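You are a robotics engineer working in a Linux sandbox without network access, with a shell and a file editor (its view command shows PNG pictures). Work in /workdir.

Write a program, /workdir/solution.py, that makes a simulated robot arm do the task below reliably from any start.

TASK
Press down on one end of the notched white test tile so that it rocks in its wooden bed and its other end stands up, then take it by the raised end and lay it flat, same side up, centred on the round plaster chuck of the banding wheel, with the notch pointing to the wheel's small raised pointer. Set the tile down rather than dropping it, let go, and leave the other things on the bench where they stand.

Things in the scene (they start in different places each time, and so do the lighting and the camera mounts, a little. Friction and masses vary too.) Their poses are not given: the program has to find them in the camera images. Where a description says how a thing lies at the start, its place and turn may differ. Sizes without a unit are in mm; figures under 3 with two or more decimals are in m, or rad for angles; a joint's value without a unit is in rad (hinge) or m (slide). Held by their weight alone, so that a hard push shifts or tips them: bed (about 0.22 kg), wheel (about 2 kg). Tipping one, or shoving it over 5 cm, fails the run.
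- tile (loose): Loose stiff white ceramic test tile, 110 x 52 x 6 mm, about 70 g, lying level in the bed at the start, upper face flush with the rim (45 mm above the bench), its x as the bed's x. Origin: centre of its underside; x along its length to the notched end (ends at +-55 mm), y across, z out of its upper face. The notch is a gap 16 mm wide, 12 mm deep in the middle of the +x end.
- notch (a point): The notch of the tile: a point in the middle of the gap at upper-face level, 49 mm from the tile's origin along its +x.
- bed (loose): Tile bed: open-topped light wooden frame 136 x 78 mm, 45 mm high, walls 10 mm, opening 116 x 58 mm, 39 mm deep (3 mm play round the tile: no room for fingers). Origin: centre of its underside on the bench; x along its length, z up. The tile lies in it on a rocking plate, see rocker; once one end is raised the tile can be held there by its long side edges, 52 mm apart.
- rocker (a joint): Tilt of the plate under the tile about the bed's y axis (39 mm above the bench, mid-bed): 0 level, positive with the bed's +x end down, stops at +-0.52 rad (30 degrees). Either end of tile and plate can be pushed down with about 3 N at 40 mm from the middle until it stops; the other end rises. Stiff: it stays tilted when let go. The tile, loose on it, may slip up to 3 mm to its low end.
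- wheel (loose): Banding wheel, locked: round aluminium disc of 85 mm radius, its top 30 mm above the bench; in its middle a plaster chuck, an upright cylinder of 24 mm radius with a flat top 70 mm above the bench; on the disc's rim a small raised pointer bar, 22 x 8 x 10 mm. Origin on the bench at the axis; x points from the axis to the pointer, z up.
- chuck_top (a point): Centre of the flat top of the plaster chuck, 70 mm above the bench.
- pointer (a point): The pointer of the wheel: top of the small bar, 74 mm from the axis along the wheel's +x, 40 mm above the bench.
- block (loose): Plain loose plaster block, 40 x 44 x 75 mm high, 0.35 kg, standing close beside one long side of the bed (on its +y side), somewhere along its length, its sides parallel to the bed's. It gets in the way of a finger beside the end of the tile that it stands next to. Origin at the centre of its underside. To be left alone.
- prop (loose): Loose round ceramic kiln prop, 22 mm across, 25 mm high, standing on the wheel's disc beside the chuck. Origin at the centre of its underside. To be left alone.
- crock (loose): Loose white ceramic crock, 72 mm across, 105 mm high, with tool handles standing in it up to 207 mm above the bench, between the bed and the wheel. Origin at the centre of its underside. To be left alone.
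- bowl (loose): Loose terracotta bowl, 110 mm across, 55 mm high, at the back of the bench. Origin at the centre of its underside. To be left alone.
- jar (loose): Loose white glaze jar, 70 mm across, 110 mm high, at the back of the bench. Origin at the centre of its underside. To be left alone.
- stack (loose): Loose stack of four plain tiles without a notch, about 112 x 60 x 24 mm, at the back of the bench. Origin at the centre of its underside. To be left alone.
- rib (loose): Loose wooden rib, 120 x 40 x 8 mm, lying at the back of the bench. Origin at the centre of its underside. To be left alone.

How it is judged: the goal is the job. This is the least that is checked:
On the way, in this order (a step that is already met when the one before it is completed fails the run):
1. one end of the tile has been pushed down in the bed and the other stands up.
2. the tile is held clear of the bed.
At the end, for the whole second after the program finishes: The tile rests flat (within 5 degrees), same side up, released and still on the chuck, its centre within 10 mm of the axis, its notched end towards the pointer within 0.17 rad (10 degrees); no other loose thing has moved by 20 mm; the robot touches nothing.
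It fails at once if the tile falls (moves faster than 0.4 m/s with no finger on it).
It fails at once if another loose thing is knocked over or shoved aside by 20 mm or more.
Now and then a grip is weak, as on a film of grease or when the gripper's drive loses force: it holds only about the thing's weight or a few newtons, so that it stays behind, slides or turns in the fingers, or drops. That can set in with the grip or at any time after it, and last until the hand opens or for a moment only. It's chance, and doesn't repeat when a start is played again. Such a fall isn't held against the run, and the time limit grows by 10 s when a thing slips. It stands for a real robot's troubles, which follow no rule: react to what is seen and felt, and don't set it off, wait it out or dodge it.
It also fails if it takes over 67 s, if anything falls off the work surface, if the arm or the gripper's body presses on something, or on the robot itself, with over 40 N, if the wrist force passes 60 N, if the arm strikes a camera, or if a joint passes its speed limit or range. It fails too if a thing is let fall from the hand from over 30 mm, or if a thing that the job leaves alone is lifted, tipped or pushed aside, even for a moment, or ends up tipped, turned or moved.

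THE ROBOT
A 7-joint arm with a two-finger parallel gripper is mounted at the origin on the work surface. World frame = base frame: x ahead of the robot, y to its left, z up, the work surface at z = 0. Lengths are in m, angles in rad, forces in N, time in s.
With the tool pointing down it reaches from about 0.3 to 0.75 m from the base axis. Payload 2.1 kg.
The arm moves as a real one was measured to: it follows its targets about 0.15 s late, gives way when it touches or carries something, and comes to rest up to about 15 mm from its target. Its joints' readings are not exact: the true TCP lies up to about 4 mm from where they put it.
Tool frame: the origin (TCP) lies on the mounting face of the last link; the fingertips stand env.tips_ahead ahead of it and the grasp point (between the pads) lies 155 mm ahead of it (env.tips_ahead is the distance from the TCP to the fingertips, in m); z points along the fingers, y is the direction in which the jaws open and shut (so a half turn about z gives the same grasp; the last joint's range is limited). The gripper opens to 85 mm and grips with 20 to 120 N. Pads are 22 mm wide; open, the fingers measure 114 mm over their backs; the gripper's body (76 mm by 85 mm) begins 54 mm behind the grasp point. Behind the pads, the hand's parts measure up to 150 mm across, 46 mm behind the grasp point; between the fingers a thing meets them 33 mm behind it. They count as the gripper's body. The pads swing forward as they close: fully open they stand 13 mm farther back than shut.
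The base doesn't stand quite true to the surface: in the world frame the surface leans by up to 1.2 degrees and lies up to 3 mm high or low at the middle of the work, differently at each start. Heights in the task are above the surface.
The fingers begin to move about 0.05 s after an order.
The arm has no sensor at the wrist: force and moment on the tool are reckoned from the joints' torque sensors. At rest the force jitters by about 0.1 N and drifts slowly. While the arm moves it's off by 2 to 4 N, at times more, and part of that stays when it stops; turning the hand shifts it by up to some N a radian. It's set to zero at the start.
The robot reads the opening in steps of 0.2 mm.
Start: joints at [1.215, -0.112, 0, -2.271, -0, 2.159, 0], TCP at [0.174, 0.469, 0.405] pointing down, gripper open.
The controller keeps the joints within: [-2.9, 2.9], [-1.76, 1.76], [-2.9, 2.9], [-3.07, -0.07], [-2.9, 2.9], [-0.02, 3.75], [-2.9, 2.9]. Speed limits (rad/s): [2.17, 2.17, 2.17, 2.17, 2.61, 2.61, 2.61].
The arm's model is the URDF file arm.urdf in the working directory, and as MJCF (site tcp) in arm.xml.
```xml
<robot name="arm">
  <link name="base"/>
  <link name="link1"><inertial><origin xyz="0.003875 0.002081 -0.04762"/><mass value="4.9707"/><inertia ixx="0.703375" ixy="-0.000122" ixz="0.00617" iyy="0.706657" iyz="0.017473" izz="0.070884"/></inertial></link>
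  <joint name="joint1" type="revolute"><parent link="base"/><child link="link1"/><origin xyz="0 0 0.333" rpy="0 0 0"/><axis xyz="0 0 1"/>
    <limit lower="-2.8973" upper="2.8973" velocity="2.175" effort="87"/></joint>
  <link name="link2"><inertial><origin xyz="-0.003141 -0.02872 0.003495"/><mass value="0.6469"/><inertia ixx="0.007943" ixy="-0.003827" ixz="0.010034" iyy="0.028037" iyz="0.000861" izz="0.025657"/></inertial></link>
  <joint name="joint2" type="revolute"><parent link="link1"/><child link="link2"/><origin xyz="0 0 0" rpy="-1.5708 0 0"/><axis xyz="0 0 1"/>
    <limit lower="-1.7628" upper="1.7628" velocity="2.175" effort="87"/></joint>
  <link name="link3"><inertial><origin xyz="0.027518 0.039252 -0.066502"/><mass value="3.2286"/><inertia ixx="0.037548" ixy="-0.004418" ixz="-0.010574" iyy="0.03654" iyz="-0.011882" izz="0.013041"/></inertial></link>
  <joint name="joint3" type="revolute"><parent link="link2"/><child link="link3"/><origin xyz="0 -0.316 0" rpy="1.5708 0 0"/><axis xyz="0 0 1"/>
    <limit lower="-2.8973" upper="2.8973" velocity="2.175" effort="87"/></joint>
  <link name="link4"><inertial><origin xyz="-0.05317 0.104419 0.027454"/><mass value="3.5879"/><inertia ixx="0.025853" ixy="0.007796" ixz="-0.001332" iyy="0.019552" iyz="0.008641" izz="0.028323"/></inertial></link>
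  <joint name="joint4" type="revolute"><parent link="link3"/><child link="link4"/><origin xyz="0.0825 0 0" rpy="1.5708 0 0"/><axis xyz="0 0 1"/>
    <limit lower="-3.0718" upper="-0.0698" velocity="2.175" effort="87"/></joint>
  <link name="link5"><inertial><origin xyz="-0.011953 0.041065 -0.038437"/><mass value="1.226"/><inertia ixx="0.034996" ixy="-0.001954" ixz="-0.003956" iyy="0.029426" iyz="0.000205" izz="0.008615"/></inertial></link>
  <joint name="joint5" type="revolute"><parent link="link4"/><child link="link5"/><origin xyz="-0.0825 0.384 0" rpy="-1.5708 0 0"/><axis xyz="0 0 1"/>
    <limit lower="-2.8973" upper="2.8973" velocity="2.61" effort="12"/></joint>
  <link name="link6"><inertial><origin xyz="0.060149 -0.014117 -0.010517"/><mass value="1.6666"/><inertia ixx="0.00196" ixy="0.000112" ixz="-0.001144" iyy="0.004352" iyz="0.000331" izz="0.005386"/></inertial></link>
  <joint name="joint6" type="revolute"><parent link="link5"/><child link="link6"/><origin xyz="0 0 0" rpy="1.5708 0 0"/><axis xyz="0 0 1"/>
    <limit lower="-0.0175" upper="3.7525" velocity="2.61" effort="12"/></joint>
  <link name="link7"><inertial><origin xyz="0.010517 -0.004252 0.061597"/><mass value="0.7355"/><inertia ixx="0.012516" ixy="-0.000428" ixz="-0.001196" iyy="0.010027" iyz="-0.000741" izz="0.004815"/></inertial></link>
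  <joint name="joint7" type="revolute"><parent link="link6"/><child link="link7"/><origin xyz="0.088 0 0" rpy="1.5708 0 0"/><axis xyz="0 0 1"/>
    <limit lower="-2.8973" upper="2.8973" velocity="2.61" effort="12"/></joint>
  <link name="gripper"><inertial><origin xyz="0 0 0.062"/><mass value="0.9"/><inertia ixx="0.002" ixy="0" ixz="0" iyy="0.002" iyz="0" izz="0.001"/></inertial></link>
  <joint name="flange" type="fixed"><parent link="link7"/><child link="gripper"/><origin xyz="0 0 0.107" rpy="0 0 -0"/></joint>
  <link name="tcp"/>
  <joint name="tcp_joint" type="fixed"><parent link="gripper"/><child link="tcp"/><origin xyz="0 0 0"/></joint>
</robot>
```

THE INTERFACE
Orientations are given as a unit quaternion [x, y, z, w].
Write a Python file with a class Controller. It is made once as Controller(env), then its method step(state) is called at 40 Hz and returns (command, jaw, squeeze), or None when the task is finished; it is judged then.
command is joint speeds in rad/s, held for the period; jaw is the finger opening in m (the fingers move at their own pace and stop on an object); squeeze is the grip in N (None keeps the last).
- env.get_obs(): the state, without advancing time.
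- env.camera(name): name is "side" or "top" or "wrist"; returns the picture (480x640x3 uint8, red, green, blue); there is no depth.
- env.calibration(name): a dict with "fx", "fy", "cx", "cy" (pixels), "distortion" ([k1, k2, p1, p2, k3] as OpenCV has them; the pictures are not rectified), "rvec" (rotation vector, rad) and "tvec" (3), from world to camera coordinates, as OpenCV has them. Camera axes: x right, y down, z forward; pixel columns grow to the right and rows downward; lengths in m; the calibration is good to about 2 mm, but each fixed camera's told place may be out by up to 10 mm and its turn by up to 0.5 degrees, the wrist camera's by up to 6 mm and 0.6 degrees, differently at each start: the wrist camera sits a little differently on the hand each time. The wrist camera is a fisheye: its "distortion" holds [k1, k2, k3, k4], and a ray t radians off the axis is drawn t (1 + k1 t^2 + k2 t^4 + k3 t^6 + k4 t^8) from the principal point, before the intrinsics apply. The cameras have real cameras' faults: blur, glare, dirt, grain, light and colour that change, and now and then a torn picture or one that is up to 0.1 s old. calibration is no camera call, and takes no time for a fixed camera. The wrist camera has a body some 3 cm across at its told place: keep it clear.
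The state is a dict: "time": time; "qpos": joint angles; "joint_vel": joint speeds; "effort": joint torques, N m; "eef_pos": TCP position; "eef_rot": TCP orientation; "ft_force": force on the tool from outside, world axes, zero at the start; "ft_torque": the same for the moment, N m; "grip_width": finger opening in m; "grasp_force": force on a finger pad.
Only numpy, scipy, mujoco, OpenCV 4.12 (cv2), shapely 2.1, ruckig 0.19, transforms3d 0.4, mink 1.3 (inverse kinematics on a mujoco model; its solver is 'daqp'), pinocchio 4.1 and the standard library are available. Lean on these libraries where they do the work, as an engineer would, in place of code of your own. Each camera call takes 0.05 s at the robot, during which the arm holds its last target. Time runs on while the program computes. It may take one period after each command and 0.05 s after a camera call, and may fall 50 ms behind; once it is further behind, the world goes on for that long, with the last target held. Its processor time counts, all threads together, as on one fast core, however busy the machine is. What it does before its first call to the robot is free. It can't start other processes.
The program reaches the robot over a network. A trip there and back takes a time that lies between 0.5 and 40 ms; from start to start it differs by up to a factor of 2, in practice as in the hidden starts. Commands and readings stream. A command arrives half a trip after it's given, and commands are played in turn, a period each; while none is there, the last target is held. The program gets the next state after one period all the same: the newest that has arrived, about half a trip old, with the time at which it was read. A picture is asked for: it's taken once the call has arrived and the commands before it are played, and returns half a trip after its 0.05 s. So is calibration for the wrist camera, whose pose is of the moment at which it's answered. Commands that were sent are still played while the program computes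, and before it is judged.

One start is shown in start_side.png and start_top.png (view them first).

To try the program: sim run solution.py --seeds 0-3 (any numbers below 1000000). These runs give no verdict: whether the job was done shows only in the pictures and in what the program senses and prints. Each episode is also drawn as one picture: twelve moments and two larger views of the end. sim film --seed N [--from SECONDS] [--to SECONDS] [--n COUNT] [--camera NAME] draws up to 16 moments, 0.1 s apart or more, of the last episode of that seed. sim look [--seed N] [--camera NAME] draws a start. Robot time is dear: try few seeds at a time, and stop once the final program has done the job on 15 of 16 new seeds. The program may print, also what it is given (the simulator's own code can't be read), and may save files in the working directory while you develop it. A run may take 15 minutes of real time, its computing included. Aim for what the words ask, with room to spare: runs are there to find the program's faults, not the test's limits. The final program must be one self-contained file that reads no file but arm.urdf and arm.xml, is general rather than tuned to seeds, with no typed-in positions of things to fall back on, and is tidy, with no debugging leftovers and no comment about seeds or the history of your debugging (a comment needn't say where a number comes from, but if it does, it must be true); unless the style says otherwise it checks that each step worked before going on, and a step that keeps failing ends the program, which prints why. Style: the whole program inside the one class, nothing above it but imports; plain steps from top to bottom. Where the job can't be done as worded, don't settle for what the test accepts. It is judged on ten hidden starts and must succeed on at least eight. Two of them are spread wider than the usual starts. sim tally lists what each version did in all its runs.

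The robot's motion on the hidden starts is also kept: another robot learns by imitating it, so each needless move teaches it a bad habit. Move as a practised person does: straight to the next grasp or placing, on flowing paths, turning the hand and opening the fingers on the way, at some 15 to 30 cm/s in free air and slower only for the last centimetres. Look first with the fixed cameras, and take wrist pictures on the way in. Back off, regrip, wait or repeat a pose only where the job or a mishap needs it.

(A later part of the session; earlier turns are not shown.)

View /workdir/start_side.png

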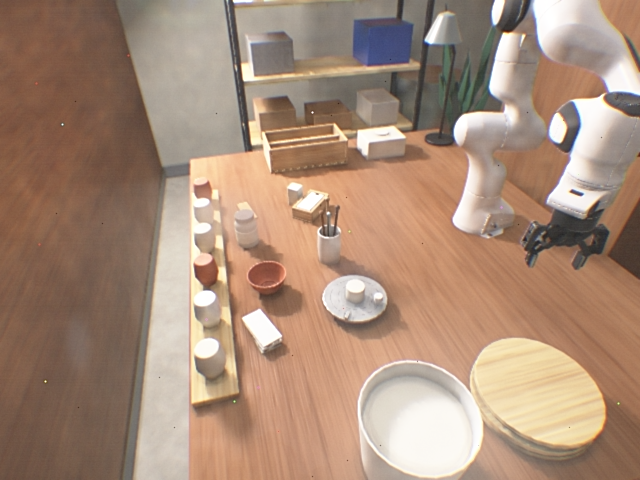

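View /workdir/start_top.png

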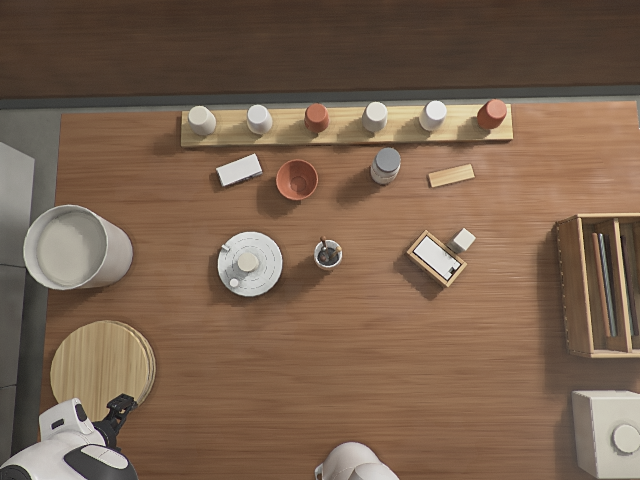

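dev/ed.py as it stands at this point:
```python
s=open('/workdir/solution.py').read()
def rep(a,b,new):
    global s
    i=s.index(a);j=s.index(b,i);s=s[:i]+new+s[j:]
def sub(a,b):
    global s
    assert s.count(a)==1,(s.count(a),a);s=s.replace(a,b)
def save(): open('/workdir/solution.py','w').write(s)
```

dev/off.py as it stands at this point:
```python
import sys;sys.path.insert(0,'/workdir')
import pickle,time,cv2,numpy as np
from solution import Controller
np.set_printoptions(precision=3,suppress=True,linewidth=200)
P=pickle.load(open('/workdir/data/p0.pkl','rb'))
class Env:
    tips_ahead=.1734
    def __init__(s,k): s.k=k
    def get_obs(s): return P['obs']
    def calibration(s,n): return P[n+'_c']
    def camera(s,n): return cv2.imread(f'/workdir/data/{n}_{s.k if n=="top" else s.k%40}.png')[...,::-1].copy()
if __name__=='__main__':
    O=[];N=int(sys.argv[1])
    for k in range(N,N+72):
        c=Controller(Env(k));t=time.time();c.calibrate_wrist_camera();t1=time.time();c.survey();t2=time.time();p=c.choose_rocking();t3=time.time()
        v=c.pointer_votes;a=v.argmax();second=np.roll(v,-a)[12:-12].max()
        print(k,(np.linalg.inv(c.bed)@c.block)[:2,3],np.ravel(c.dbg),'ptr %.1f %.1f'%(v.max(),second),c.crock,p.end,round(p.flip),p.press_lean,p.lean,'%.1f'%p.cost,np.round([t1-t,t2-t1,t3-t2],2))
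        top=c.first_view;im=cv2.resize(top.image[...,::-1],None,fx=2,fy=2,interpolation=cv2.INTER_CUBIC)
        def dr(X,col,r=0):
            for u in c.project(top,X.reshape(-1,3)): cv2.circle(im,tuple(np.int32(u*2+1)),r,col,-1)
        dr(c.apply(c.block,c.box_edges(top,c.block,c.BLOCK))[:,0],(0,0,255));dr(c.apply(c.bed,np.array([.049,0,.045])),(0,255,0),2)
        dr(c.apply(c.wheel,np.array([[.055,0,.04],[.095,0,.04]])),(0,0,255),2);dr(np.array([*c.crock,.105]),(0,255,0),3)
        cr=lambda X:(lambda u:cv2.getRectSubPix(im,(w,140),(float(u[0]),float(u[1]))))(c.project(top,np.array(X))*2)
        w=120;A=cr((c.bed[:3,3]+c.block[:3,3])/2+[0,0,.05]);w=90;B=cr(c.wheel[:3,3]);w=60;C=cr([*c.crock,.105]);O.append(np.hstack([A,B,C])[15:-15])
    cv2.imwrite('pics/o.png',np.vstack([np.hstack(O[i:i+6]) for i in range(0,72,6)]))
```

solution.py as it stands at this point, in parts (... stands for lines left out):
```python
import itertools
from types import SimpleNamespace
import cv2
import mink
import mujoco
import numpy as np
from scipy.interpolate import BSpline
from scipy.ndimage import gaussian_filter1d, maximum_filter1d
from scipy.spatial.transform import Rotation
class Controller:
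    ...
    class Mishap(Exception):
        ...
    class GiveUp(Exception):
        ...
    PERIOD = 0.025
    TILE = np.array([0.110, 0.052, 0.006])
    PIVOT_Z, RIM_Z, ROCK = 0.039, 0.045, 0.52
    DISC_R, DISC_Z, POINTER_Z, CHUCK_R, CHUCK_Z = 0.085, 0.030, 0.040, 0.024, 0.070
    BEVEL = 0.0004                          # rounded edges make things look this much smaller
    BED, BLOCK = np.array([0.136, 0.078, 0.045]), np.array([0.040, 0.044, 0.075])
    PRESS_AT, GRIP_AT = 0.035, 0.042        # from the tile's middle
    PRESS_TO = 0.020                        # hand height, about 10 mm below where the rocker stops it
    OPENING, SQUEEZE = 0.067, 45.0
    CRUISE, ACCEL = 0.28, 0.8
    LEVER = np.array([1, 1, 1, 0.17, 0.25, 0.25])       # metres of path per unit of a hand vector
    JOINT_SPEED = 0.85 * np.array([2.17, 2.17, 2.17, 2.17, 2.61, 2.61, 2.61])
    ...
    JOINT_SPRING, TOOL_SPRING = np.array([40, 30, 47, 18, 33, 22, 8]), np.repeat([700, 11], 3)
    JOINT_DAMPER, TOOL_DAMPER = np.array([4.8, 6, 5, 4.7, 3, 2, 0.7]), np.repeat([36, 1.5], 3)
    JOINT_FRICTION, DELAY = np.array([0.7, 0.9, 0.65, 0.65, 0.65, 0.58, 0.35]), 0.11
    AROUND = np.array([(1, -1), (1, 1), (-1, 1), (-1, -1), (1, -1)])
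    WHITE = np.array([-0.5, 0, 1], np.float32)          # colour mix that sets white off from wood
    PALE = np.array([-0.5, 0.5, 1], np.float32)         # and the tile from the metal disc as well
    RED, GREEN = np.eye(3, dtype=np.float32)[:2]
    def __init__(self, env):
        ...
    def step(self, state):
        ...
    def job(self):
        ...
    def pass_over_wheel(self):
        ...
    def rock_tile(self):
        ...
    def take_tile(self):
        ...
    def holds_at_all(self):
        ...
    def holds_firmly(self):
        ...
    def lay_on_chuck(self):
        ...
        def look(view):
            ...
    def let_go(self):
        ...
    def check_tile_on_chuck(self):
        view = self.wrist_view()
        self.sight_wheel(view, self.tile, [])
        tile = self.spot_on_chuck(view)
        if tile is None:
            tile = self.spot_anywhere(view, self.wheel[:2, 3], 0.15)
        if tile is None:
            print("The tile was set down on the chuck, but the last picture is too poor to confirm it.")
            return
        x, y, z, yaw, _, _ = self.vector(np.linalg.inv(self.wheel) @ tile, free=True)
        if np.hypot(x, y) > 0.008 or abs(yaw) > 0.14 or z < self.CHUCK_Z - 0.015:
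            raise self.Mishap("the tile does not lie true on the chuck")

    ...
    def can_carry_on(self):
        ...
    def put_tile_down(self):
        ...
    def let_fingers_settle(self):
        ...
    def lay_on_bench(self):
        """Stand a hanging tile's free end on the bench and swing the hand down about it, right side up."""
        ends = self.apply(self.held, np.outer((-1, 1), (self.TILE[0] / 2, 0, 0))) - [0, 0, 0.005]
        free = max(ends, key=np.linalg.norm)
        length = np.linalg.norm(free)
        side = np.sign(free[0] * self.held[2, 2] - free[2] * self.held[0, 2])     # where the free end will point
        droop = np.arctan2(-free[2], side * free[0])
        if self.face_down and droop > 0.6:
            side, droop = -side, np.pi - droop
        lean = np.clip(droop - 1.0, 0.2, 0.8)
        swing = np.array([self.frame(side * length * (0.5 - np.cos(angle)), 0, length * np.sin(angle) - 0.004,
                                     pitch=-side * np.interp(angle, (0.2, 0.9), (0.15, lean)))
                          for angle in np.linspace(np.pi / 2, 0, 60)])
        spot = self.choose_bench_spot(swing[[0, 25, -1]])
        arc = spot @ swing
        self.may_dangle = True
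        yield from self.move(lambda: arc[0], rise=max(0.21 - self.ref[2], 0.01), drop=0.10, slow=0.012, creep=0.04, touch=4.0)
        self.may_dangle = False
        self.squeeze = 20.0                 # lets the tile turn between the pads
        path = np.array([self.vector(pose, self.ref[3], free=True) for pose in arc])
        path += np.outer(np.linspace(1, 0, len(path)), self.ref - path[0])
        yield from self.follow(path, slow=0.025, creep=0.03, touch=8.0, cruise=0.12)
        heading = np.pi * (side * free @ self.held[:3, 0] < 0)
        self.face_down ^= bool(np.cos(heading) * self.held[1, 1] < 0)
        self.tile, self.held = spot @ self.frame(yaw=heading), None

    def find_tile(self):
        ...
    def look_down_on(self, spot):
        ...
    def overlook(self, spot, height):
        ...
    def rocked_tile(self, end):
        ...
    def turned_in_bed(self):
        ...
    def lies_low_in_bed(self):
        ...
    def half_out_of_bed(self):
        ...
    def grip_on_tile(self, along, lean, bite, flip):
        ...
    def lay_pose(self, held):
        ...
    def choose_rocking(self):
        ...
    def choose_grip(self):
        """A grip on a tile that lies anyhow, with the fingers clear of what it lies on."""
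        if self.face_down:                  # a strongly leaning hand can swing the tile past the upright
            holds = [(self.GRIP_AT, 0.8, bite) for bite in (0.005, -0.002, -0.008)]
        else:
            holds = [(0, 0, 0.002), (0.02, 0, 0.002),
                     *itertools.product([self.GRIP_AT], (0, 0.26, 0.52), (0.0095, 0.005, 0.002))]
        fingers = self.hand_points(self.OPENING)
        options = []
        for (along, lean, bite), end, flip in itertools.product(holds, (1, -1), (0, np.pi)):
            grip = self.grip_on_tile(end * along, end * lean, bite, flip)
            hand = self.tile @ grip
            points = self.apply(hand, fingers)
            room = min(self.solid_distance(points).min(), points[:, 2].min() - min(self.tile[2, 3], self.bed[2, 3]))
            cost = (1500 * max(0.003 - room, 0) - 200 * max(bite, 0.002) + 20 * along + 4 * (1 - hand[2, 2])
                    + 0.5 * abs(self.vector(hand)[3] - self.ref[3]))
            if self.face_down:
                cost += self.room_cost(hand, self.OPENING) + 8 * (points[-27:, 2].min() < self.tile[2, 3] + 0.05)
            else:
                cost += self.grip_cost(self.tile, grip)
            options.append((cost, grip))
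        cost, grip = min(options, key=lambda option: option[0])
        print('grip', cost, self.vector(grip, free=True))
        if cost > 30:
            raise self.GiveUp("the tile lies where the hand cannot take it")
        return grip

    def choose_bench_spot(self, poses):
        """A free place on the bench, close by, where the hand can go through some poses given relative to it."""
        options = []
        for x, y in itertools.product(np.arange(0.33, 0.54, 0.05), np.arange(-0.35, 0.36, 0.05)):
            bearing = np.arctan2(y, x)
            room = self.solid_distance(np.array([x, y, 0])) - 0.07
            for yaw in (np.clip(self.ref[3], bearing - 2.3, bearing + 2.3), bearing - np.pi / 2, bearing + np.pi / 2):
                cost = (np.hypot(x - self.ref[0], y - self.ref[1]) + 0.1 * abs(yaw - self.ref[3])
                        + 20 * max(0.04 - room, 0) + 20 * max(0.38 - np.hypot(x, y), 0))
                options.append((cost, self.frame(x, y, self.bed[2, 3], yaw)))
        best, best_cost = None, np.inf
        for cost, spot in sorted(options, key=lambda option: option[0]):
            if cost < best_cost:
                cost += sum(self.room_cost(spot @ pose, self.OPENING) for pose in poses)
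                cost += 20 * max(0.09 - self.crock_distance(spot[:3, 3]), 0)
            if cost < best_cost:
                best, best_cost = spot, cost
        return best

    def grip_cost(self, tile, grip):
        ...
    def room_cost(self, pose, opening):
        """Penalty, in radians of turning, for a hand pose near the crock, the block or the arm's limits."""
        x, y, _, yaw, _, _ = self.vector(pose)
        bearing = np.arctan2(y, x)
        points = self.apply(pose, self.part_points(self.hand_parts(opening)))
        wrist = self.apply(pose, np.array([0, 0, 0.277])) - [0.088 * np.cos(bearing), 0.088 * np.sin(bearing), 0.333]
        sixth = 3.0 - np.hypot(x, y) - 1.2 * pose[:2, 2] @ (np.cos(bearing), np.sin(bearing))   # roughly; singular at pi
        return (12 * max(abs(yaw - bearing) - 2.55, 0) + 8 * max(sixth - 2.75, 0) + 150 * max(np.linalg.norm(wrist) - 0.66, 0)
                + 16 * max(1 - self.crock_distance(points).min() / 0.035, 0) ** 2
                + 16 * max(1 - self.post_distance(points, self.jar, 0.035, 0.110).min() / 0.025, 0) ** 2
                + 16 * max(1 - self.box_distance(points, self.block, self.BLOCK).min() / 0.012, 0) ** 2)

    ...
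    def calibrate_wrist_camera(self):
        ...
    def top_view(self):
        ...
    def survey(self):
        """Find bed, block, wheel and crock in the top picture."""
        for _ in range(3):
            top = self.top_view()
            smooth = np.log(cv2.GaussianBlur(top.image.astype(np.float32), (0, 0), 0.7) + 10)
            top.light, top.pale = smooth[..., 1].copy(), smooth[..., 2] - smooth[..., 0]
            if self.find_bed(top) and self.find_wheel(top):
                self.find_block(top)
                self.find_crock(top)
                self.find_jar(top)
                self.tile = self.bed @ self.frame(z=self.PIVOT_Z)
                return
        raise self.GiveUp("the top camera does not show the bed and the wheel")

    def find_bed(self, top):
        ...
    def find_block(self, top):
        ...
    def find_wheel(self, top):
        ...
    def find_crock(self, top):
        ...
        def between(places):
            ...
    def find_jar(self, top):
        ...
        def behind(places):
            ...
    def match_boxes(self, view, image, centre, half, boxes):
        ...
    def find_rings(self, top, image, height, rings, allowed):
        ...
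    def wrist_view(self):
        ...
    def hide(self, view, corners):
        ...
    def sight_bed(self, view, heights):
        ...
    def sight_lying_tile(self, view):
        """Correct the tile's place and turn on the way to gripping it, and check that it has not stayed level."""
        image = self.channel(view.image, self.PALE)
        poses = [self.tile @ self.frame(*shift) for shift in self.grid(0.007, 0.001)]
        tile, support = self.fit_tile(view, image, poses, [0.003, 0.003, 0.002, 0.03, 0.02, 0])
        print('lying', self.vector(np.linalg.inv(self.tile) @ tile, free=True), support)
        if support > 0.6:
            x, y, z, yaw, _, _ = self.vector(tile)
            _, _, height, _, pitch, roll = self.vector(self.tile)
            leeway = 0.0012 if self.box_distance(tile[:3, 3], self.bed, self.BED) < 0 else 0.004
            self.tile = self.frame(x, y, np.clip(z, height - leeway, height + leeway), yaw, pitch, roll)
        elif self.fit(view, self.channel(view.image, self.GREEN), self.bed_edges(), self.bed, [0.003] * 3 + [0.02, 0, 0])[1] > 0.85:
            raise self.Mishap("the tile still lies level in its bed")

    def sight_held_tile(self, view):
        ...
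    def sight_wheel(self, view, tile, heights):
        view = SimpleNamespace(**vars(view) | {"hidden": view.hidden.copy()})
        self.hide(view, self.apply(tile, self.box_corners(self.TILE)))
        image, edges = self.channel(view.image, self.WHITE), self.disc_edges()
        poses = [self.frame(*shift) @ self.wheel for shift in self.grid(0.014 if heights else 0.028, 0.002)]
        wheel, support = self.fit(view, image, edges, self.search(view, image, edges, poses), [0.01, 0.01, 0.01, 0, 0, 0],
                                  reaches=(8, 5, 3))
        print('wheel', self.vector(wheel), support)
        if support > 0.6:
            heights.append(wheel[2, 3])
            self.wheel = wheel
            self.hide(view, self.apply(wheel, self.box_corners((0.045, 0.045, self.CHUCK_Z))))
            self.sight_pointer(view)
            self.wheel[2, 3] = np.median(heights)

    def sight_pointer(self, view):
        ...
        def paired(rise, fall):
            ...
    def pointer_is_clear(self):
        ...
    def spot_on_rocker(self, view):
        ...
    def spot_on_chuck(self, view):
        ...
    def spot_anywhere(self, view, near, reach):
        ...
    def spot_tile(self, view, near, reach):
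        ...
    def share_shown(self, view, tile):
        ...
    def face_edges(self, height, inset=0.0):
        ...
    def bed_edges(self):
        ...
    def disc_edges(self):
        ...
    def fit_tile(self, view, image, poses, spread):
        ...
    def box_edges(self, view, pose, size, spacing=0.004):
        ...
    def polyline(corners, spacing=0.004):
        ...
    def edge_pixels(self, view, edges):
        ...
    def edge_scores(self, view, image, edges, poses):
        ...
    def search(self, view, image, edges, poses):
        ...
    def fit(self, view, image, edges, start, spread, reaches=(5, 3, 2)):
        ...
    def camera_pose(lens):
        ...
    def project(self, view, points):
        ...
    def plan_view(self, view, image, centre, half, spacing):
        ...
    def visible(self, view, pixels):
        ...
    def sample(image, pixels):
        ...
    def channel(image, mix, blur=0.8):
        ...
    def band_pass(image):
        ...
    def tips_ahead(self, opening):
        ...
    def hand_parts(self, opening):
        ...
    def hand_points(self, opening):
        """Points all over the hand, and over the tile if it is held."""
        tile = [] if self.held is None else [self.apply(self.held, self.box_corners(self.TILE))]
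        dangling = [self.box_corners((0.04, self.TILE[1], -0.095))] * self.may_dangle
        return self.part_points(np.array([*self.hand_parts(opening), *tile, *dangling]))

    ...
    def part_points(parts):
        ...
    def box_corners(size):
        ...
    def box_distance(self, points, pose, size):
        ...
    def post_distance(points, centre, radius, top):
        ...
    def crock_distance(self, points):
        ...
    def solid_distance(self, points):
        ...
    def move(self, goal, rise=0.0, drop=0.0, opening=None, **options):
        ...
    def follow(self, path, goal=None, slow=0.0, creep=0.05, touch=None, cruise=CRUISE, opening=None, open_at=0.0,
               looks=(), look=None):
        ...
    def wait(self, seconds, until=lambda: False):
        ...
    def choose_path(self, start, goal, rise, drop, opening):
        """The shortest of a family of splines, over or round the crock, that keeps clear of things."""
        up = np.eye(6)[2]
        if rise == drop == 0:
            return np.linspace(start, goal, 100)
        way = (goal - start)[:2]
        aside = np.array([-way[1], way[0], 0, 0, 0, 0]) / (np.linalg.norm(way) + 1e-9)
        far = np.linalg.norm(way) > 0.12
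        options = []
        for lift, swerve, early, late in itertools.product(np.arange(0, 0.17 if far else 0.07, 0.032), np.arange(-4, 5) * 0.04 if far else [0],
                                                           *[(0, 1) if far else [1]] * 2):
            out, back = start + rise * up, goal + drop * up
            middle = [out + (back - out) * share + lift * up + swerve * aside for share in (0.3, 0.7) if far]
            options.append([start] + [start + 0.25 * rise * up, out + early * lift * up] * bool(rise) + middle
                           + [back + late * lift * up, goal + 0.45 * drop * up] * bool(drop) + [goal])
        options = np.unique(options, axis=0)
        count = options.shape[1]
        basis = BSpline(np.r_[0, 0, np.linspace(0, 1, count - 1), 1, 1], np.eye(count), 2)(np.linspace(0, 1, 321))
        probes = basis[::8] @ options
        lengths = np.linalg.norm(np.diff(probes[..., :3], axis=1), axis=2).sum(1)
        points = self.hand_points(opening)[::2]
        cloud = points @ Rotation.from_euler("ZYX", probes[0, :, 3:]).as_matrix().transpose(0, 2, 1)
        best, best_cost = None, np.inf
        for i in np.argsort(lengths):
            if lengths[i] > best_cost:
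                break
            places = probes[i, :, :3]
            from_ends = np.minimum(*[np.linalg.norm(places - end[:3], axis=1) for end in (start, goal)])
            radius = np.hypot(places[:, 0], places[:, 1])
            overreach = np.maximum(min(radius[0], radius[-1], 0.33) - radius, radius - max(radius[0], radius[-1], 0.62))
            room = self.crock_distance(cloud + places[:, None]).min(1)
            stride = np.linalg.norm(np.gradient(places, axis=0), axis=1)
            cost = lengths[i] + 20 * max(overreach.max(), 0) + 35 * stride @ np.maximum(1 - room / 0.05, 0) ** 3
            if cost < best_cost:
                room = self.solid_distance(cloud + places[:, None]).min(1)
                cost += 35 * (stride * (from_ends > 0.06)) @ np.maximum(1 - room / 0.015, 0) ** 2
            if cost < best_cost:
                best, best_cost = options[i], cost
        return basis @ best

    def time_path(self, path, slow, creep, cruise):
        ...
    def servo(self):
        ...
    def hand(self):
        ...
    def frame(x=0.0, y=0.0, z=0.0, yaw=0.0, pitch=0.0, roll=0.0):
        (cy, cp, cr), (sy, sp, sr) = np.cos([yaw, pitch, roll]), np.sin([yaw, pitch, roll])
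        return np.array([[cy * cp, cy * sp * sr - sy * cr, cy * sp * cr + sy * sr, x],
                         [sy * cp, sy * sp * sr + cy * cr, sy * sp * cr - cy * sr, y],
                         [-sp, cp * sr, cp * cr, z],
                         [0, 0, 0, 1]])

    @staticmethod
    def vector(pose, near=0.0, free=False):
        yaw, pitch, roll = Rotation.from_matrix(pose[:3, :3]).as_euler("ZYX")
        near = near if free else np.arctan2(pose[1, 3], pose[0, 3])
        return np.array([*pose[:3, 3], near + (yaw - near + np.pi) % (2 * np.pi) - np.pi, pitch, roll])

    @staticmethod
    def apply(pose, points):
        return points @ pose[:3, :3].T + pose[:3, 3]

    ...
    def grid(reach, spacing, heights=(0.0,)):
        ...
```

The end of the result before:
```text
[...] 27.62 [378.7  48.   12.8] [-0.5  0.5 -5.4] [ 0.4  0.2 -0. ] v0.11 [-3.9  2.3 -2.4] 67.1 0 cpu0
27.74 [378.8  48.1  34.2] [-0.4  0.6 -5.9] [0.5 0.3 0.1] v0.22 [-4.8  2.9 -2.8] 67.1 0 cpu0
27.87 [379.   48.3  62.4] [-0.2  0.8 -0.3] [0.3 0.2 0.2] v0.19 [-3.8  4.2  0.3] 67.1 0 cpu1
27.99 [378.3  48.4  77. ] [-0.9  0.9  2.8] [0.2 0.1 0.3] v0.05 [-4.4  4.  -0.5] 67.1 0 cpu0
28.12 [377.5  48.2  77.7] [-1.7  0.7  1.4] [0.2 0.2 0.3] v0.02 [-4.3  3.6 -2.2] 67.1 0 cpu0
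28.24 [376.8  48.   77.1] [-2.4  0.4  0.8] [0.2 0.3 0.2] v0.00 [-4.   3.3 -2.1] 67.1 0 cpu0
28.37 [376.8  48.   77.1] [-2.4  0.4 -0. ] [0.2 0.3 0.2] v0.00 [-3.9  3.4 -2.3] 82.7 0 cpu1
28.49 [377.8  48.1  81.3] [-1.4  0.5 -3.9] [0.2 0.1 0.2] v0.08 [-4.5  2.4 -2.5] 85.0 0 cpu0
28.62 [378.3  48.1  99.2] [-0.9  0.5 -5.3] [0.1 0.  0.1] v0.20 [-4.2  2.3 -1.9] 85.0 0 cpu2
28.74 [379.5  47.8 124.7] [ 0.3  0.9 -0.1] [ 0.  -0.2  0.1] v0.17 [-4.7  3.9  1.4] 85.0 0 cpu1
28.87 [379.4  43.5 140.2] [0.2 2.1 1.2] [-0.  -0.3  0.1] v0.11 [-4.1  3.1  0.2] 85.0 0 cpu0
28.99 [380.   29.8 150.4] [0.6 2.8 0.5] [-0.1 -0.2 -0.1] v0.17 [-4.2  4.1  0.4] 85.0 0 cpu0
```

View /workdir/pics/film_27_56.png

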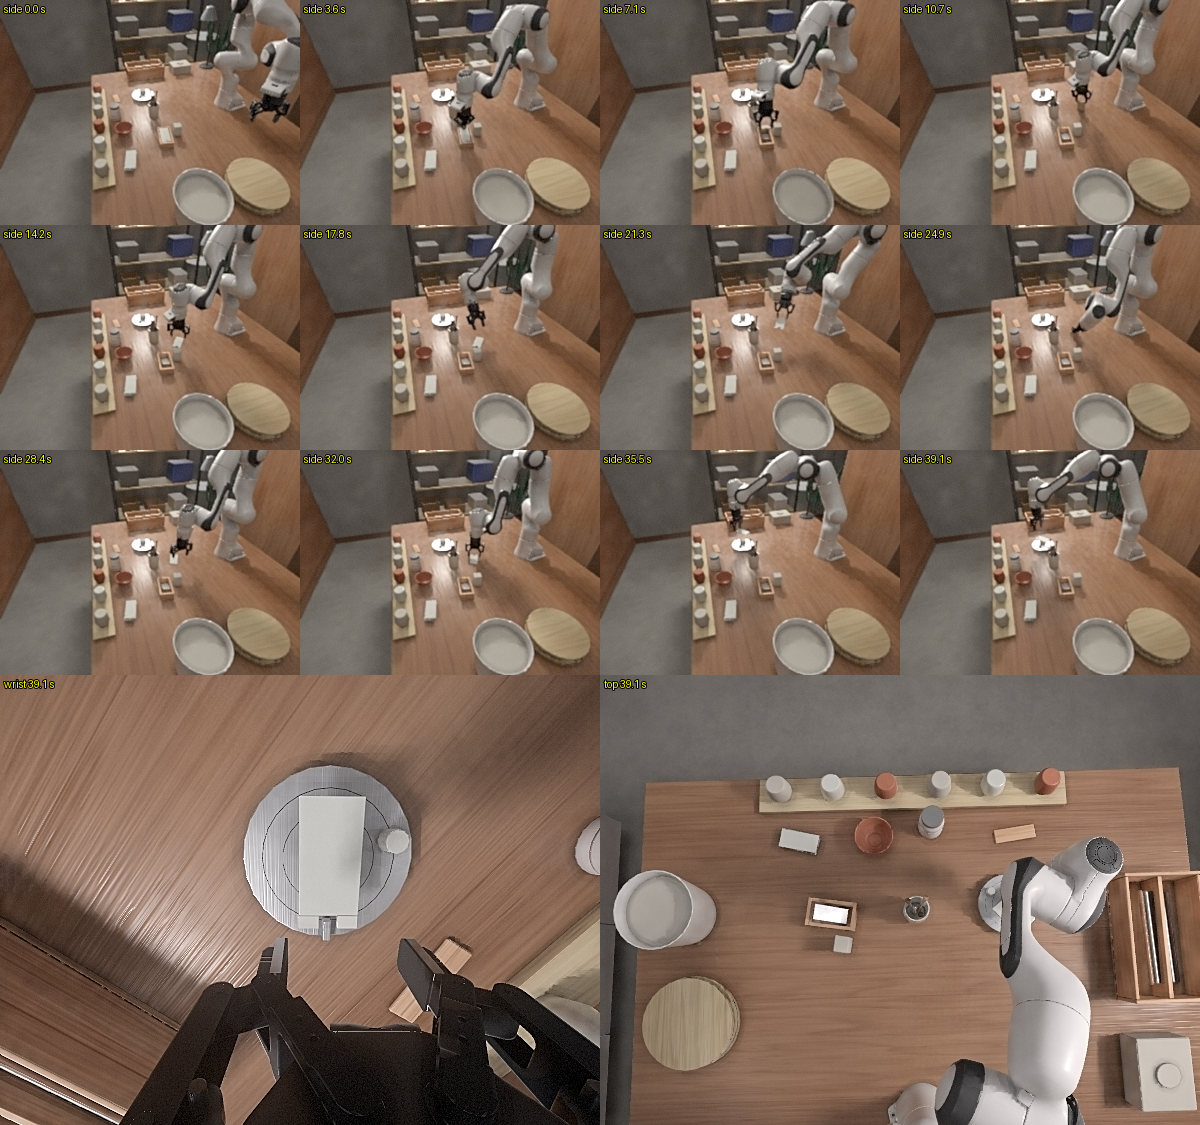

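```bash
cd /workdir && cp solution.py dev/solution_debug.py && python - <<'E'
import sys,re;sys.path.insert(0,'dev')
import ed
from ed import rep,sub,save
ed.s=re.sub(r"\n *print\('(bed|lying|held|wheel|final|found|grip)'.*","",ed.s)
ed.s=re.sub(r"\n *v = weight \* votes; print.*","",ed.s)
sub('''    def vector(pose, near=0.0, free=False):
        yaw, pitch, roll = Rotation.from_matrix(pose[:3, :3]).as_euler("ZYX")
        near = near if free else np.arctan2(pose[1, 3], pose[0, 3])
''','''    def vector(pose, near=None):
        """The six values of a pose, its yaw within a half turn of `near`, or else of its bearing from the base."""
        yaw, pitch, roll = Rotation.from_matrix(pose[:3, :3]).as_euler("ZYX")
        near = np.arctan2(pose[1, 3], pose[0, 3]) if near is None else near
''')
ed.s=re.sub(r"(self\.ref\[3\]|planned\[3\]), free=True\)",r"near=\1)",ed.s).replace(", free=True)",", near=0)")
save()
E
grep -n "print\|near=" solution.py; awk 'length>120{print FILENAME":"FNR": "length": "$0}' solution.py; python -m pyflakes solution.py 2>&1 | head; wc -l solution.py
```

```text
80:            print(f"Giving up: {why}")
105:                print(f"{self.state['time']:.1f} s: {what}")
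119:        print("The pointer shows only faintly; going by the likeliest place.")
200:            print("The tile was set down on the chuck, but the last picture is too poor to confirm it.")
202:        x, y, z, yaw, _, _ = self.vector(np.linalg.inv(self.wheel) @ tile, near=0)
258:        path = np.array([self.vector(pose, near=self.ref[3]) for pose in arc])
600:        change = self.vector(np.linalg.inv(self.held) @ seen, near=0)
967:                    moved = self.vector(goal(), near=planned[3]) - planned
998:            self.ref = self.vector(self.hand(), near=self.ref[3])
1125:    def vector(pose, near=None):
solution.py:177: 121:                     lambda: self.frame(z=-0.012) @ self.lay_pose(self.held), rise=max(0.165 - self.ref[2], 0), drop=0.14,
solution.py:255: 126:         yield from self.move(lambda: arc[0], rise=max(0.21 - self.ref[2], 0.01), drop=0.10, slow=0.012, creep=0.04, touch=4.0)
solution.py:299: 121:                 if np.linalg.norm(tile[:2, 3] - view.hand[:2, 3]) < 0.8 * height and self.share_shown(view, tile) > 0.95:
solution.py:315: 129:         return self.bed @ self.frame(z=self.PIVOT_Z, pitch=-end * self.ROCK) @ self.frame(-end * 0.003, yaw=self.turned_in_bed())
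solution.py:351: 126:                 cost = (grip_cost + self.room_cost(self.bed @ press, 0.0) + abs(yaw - self.ref[3]) + 2.5 * abs(yaw - grip_yaw)
solution.py:413: 121:         sixth = 3.0 - np.hypot(x, y) - 1.2 * pose[:2, 2] @ (np.cos(bearing), np.sin(bearing))   # roughly; singular at pi
solution.py:414: 126:         return (12 * max(abs(yaw - bearing) - 2.55, 0) + 8 * max(sixth - 2.75, 0) + 150 * max(np.linalg.norm(wrist) - 0.66, 0)
solution.py:477: 124:             poses = [bed @ self.frame(x, y) for x in np.arange(-0.07, 0.071, 0.002) for y in np.arange(0.062, 0.085, 0.002)]
solution.py:509: 125:             return (abs(places[..., 0] - 0.73) < 0.08) & (abs(places[..., 1]) < 0.45) & (apart[0] > 0.08) & (apart[1] > 0.12)
solution.py:562: 123:         bed, support = self.fit(view, image, edges, self.search(view, image, edges, poses), [0.01, 0.01, 0.01, 0.05, 0, 0])
solution.py:581: 132:         elif self.fit(view, self.channel(view.image, self.GREEN), self.bed_edges(), self.bed, [0.003] * 3 + [0.02, 0, 0])[1] > 0.85:
solution.py:588: 122:         turns, slides = np.array(list(itertools.product(np.arange(-1.8, 1.81, 0.06), np.arange(-0.012, 0.0121, 0.003)))).T
solution.py:589: 121:         poses = np.array([view.hand @ pads @ self.frame(pitch=turn) @ np.linalg.inv(pads) @ self.held @ self.frame(slide)
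solution.py:614: 122:         wheel, support = self.fit(view, image, edges, self.search(view, image, edges, poses), [0.01, 0.01, 0.01, 0, 0, 0],
solution.py:661: 125:             poses = [plate @ self.frame(x + 0.008 * tilt, y, 0, self.turned_in_bed()) for x, y, _ in self.grid(0.004, 0.002)]
solution.py:687: 128:         notch = self.polyline([(x, y, self.TILE[2]) for x, y in self.AROUND[[0, 3, 2, 1]] * (0.006, 0.008) + (0.049, 0)], 0.001)
solution.py:746: 125:             sunk = (self.box_distance(points, self.bed, self.BED) < 0) & (points[:, 2] < self.bed[2, 3] + self.RIM_Z - 0.012)
solution.py:760: 121:         return np.concatenate([self.polyline(corners[[a, b]], spacing) for a, b in sorted(sides) if (b, a) not in sides])
solution.py:805: 130:             miss = offsets[peak] + 0.5 * np.clip(0.5 * (before - after) / np.minimum(before - 2 * strength + after, -1e-6), -1, 1)
solution.py:935: 131:             touched = yield from self.follow(path, goal=goal, opening=opening, open_at=self.ref[2] + 0.6 * rise - 0.001, **options)
solution.py:958: 121:                 if look and self.held is not None and not (self.holds_firmly() or to_go < 0.045 and self.holds_at_all()):
solution.py:1019: 143:         for lift, swerve, early, late in itertools.product(np.arange(0, 0.17 if far else 0.07, 0.032), np.arange(-4, 5) * 0.04 if far else [0],
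solution.py:1099: 126:         self.drive += 0.6 * (self.arm.get_inertia_matrix() @ accel + self.JOINT_FRICTION * np.tanh(rate / 0.015) - self.drive)
1138 solution.py
```

```bash
cd /workdir && python - <<'E'
import sys,re;sys.path.insert(0,'dev')
from ed import rep,sub,save
sub("""                yield from self.move(
                    lambda: self.frame(z=-0.012) @ self.lay_pose(self.held), rise=max(0.165 - self.ref[2], 0), drop=0.14,
                    slow=0.022, creep=0.03, touch=3.5, look=look,
                    looks=[0.03, *np.arange(0.10, to_go - 0.02, 0.14), -0.20, -0.135, -0.08])
""","""                yield from self.move(lambda: self.frame(z=-0.012) @ self.lay_pose(self.held),
                                     rise=max(0.165 - self.ref[2], 0), drop=0.14, slow=0.022, creep=0.03, touch=3.5,
                                     looks=[0.03, *np.arange(0.10, to_go - 0.02, 0.14), -0.20, -0.135, -0.08],
                                     look=look)
""")
sub("0.01), drop=0.10, slow=0.012, creep=0.04, touch=4.0)","0.01), drop=0.10,\n                             slow=0.012, creep=0.04, touch=4.0)")
sub("""                if np.linalg.norm(tile[:2, 3] - view.hand[:2, 3]) < 0.8 * height and self.share_shown(view, tile) > 0.95:
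""","""                below = np.linalg.norm(tile[:2, 3] - view.hand[:2, 3]) < 0.8 * height
                if below and self.share_shown(view, tile) > 0.95:
""")
sub("""        return self.bed @ self.frame(z=self.PIVOT_Z, pitch=-end * self.ROCK) @ self.frame(-end * 0.003, yaw=self.turned_in_bed())
""","""        plate = self.bed @ self.frame(z=self.PIVOT_Z, pitch=-end * self.ROCK)
        return plate @ self.frame(-end * 0.003, yaw=self.turned_in_bed())
""")
sub("""                cost = (grip_cost + self.room_cost(self.bed @ press, 0.0) + abs(yaw - self.ref[3]) + 2.5 * abs(yaw - grip_yaw)
                        + lean + 3 * abs(roll))
                plans.append((cost, press, grip))
""","""                turning = abs(yaw - self.ref[3]) + 2.5 * abs(yaw - grip_yaw) + lean + 3 * abs(roll)
                plans.append((grip_cost + self.room_cost(self.bed @ press, 0.0) + turning, press, grip))
""")
rep("        wrist = self.apply(pose, np.array([0, 0, 0.277]))","                + 16 * max(1 - self.crock","""        outward = np.array([np.cos(bearing), np.sin(bearing), 0])
        stretch = np.linalg.norm(self.apply(pose, np.array([0, 0, 0.277])) - 0.088 * outward - [0, 0, 0.333])
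        sixth_joint = 3.0 - np.hypot(x, y) - 1.2 * pose[:3, 2] @ outward        # roughly; singular near pi
        return (12 * max(abs(yaw - bearing) - 2.55, 0) + 8 * max(sixth_joint - 2.75, 0) + 150 * max(stretch - 0.66, 0)
""")
sub("            poses = [bed @ self.frame(x, y) for x in np.arange(-0.07, 0.071, 0.002) for y in","            poses = [bed @ self.frame(x, y)\n                     for x in np.arange(-0.07, 0.071, 0.002) for y in")
sub("""            return (abs(places[..., 0] - 0.73) < 0.08) & (abs(places[..., 1]) < 0.45) & (apart[0] > 0.08) & (apart[1] > 0.12)
""","""            x, y = places[..., 0], places[..., 1]
            return (x > 0.65) & (x < 0.81) & (abs(y) < 0.45) & (apart[0] > 0.08) & (apart[1] > 0.12)
""")
sub("        bed, support = self.fit(view, image, edges, self.search(view, image, edges, poses), [0.01, 0.01, 0.01, 0.05, 0, 0])","        start = self.search(view, image, edges, poses)\n        bed, support = self.fit(view, image, edges, start, [0.01, 0.01, 0.01, 0.05, 0, 0])")
sub("""        elif self.fit(view, self.channel(view.image, self.GREEN), self.bed_edges(), self.bed, [0.003] * 3 + [0.02, 0, 0])[1] > 0.85:
""","""            return
        _, level = self.fit(view, self.channel(view.image, self.GREEN), self.bed_edges(), self.bed,
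                            [0.003, 0.003, 0.003, 0.02, 0, 0])
        if level > 0.85:
""")
rep("        turns, slides = np.array(list","        face_seen","""        turns, slides = np.array(list(itertools.product(np.arange(-30, 31) * 0.06, np.arange(-4, 5) * 0.003))).T
        from_pads = np.linalg.inv(pads) @ self.held
        poses = np.array([view.hand @ pads @ self.frame(pitch=turn) @ from_pads @ self.frame(slide)
                          for turn, slide in zip(turns, slides)])
""")
rep("        wheel, support = self.fit(view, image, edges, self.search","        if support > 0.6:","""        start = self.search(view, image, edges, poses)
        wheel, support = self.fit(view, image, edges, start, [0.01, 0.01, 0.01, 0, 0, 0], reaches=(8, 5, 3))
""")
sub("y, 0, self.turned_in_bed()) for x, y, _ in","y, 0, self.turned_in_bed())\n                     for x, y, _ in")
sub("""        notch = self.polyline([(x, y, self.TILE[2]) for x, y in self.AROUND[[0, 3, 2, 1]] * (0.006, 0.008) + (0.049, 0)], 0.001)
""","""        notch = self.polyline([(0.055, -0.008, 0.006), (0.043, -0.008, 0.006),
                               (0.043, 0.008, 0.006), (0.055, 0.008, 0.006)], 0.001)
""")
sub("""            sunk = (self.box_distance(points, self.bed, self.BED) < 0) & (points[:, 2] < self.bed[2, 3] + self.RIM_Z - 0.012)
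""","""            sunk = self.box_distance(points, self.bed, self.BED - [0, 0, 0.012]) < 0
""")
sub("""        return np.concatenate([self.polyline(corners[[a, b]], spacing) for a, b in sorted(sides) if (b, a) not in sides])
""","""        outline = [[a, b] for a, b in sorted(sides) if (b, a) not in sides]
        return np.concatenate([self.polyline(corners[side], spacing) for side in outline])
""")
sub("""            miss = offsets[peak] + 0.5 * np.clip(0.5 * (before - after) / np.minimum(before - 2 * strength + after, -1e-6), -1, 1)
""","""            curve = np.minimum(before - 2 * strength + after, -1e-6)
            miss = offsets[peak] + 0.5 * np.clip(0.5 * (before - after) / curve, -1, 1)
""")
sub("""            touched = yield from self.follow(path, goal=goal, opening=opening, open_at=self.ref[2] + 0.6 * rise - 0.001, **options)
""","""            open_at = self.ref[2] + 0.6 * rise - 0.001
            touched = yield from self.follow(path, goal=goal, opening=opening, open_at=open_at, **options)
""")
sub("""                if look and self.held is not None and not (self.holds_firmly() or to_go < 0.045 and self.holds_at_all()):
""","""                holds = self.holds_at_all() if to_go < 0.045 else self.holds_firmly()
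                if look and self.held is not None and not holds:
""")
rep("        options = []\n        for lift, swerve, early","            out, back =","""        lifts = np.arange(6 if far else 3) * 0.032
        swerves, stages = (np.arange(-4, 5) * 0.04, (0, 1)) if far else ([0], [1])
        options = []
        for lift, swerve, early, late in itertools.product(lifts, swerves, stages, stages):
""")
sub("""        self.drive += 0.6 * (self.arm.get_inertia_matrix() @ accel + self.JOINT_FRICTION * np.tanh(rate / 0.015) - self.drive)
""","""        torque = self.arm.get_inertia_matrix() @ accel + self.JOINT_FRICTION * np.tanh(rate / 0.015)
        self.drive += 0.6 * (torque - self.drive)
""")
sub('''"""Find bed, block, wheel and crock in the top picture."""''','''"""Find bed, block, wheel, crock and jar in the top picture."""''')
sub("near the crock, the block or the arm's limits","near the crock, jar, block or the arm's limits")
sub('''"""Points all over the hand, and over the tile if it is held."""''','''"""Points all over the hand, the tile if it is held, and the room a slipping tile may swing into."""''')
save()
E
awk 'length>120{print FNR": "length": "$0}' solution.py; sed -n 1,125p solution.py; python dev/bench.py "range(0,72,6)"
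```

```text
import itertools
from types import SimpleNamespace

import cv2
import mink
import mujoco
import numpy as np
from scipy.interpolate import BSpline
from scipy.ndimage import gaussian_filter1d, maximum_filter1d
from scipy.spatial.transform import Rotation


class Controller:
    """Rocks the tile up in its bed, takes it by the raised end and lays it on the chuck.

    Poses are 4x4 matrices in the world frame. The hand frame has its origin between the
    fingertips at the tile's width, z up along the hand and y along the jaws. A hand
    "vector" is (x, y, z, yaw, pitch, roll), its yaw unwrapped to suit the last joint.
    """

    class Mishap(Exception):
        """A step did not work; the tile has to be looked for and taken again."""

    class GiveUp(Exception):
        """A step keeps failing."""

    PERIOD = 0.025
    TILE = np.array([0.110, 0.052, 0.006])
    PIVOT_Z, RIM_Z, ROCK = 0.039, 0.045, 0.52
    DISC_R, DISC_Z, POINTER_Z, CHUCK_R, CHUCK_Z = 0.085, 0.030, 0.040, 0.024, 0.070
    BEVEL = 0.0004                          # rounded edges make things look this much smaller
    BED, BLOCK = np.array([0.136, 0.078, 0.045]), np.array([0.040, 0.044, 0.075])
    PRESS_AT, GRIP_AT = 0.035, 0.042        # from the tile's middle
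    PRESS_TO = 0.020                        # hand height, about 10 mm below where the rocker stops it
    OPENING, SQUEEZE = 0.067, 45.0
    CRUISE, ACCEL = 0.28, 0.8
    LEVER = np.array([1, 1, 1, 0.17, 0.25, 0.25])       # metres of path per unit of a hand vector
    JOINT_SPEED = 0.85 * np.array([2.17, 2.17, 2.17, 2.17, 2.61, 2.61, 2.61])
    # The arm's give: springs and dampers in the joints and at the tool, dry friction and a delay.
    JOINT_SPRING, TOOL_SPRING = np.array([40, 30, 47, 18, 33, 22, 8]), np.repeat([700, 11], 3)
    JOINT_DAMPER, TOOL_DAMPER = np.array([4.8, 6, 5, 4.7, 3, 2, 0.7]), np.repeat([36, 1.5], 3)
    JOINT_FRICTION, DELAY = np.array([0.7, 0.9, 0.65, 0.65, 0.65, 0.58, 0.35]), 0.11
    AROUND = np.array([(1, -1), (1, 1), (-1, 1), (-1, -1), (1, -1)])
    WHITE = np.array([-0.5, 0, 1], np.float32)          # colour mix that sets white off from wood
    PALE = np.array([-0.5, 0.5, 1], np.float32)         # and the tile from the metal disc as well
    RED, GREEN = np.eye(3, dtype=np.float32)[:2]

    def __init__(self, env):
        cv2.setNumThreads(1)
        self.env = env
        model = mujoco.MjModel.from_xml_path("arm.xml")
        self.arm = mink.Configuration(model)
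        self.tool_task = mink.FrameTask("tcp", "site", position_cost=1.0, orientation_cost=1.0)
        self.posture_task = mink.PostureTask(model, cost=0.0)
        self.joint_limits = [mink.ConfigurationLimit(model, min_distance_from_limits=0.05)]
        self.hand_in_tcp = self.frame(z=self.tips_ahead(self.TILE[1]), roll=np.pi)
        self.jaw, self.squeeze = 0.085, self.SQUEEZE
        self.held = None                    # the tile's pose in the hand frame while it is carried
        self.face_down = self.may_dangle = False

        self.state = env.get_obs()
        self.target = self.state["qpos"].copy()
        self.arm.update(self.target)
        self.history = []
        self.rate, self.trim, self.drive = np.zeros((3, 7))
        self.picture_next, self.astray = False, 0.0
        self.ref = self.vector(self.hand())
        self.home = self.hand()
        self.script = self.job()

    def step(self, state):
        self.state = state
        if self.held is not None and self.holds_at_all():
            self.tile = self.hand() @ self.held
        try:
            next(self.script)
        except StopIteration:
            return None
        except (self.GiveUp, self.Mishap) as why:
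            print(f"Giving up: {why}")
            return None
        return self.servo(), self.jaw, self.squeeze

    # ------------------------------------------------------------------ the job

    def job(self):
        self.calibrate_wrist_camera()
        self.survey()
        if not self.pointer_is_clear():
            yield from self.pass_over_wheel()
        for _ in range(5):
            try:
                if self.lies_low_in_bed():
                    yield from self.rock_tile()
                else:
                    self.grip = self.choose_grip()
                yield from self.take_tile()
                if self.face_down:
                    raise self.Mishap("the tile has to be turned over")
                yield from self.lay_on_chuck()
                yield from self.let_go()
                self.check_tile_on_chuck()
                return
            except self.Mishap as what:
                print(f"{self.state['time']:.1f} s: {what}")
            yield from self.put_tile_down()
            yield from self.find_tile()
        raise self.GiveUp("five tries did not get the tile onto the chuck")

    def pass_over_wheel(self):
        """Where glare hides the pointer from the top camera, go by the wheel for a closer look."""
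        heights = []
        for shift in (0.04, -0.04):
            over = self.overlook(self.wheel[:2, 3], 0.25) @ self.frame(shift)
            yield from self.move(lambda: over, rise=0.005, drop=0.005)
            self.sight_wheel(self.wrist_view(), self.tile, heights)
            if self.pointer_is_clear():
                return
        print("The pointer shows only faintly; going by the likeliest place.")

    def rock_tile(self):
        """Press down the end that the block stands by, with shut fingers, until the rocker stops."""
        press, self.grip = self.choose_rocking()
        self.jaw = 0.0
        heights = []
0 T12.0 err max 6.8 low 3.9 crock 47 block 13 q7 1.67 q3 0.04 q4 -2.28 -1.84 vmax 0.30 turn 2.9 zmax 0.19 [0.01 0.02 0.28]
6 T12.0 err max 10.8 low 3.9 crock 19 block 14 q7 2.18 q3 0.04 q4 -2.68 -1.52 vmax 0.67 turn 1.4 zmax 0.19 [0.01 0.08 0.27]
12 T12.8 err max 9.9 low 7.0 crock 48 block 12 q7 1.46 q3 0.07 q4 -2.74 -1.98 vmax 0.43 turn 0.5 zmax 0.19 [0.01 0.02 0.28]
18 T14.2 err max 5.3 low 4.7 crock 35 block 15 q7 2.29 q3 0.07 q4 -2.68 -1.66 vmax 0.49 turn 6.9 zmax 0.24 [0.01 0.03 0.29]
24 T12.6 err max 9.5 low 6.4 crock 41 block 11 q7 2.70 q3 0.05 q4 -2.80 -2.27 vmax 0.82 turn 3.9 zmax 0.19 [0.01 0.02 0.27]
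30 T12.2 err max 6.1 low 4.5 crock 1 block 11 q7 1.48 q3 0.05 q4 -2.70 -2.27 vmax 0.39 turn 4.0 zmax 0.25 [0.01 0.08 0.29]
36 T12.6 err max 5.5 low 4.8 crock 30 block 12 q7 2.54 q3 0.05 q4 -2.42 -1.39 vmax 0.53 turn 4.6 zmax 0.19 [0.01 0.01 0.3 ]
42 T11.5 err max 7.4 low 6.4 crock 53 block 11 q7 2.61 q3 0.08 q4 -2.58 -1.89 vmax 0.51 turn 0.6 zmax 0.19 [0.01 0.01 0.3 ]
48 T11.1 err max 8.9 low 6.1 crock 43 block 10 q7 0.83 q3 0.05 q4 -2.62 -1.56 vmax 0.58 turn 1.1 zmax 0.19 [0.01 0.02 0.3 ]
54 T13.8 err max 8.6 low 4.9 crock 45 block 12 q7 2.66 q3 0.07 q4 -2.76 -1.94 vmax 0.84 turn 3.6 zmax 0.19 [0.01 0.01 0.27]
60 T12.9 err max 7.1 low 5.2 crock 39 block 12 q7 0.42 q3 0.05 q4 -2.66 -1.57 vmax 0.45 turn 1.3 zmax 0.28 [0.01 0.03 0.28]
66 T12.4 err max 7.1 low 6.5 crock 35 block 15 q7 1.24 q3 0.09 q4 -2.88 -2.18 vmax 0.55 turn 1.6 zmax 0.19 [0.01 0.04 0.31]
```

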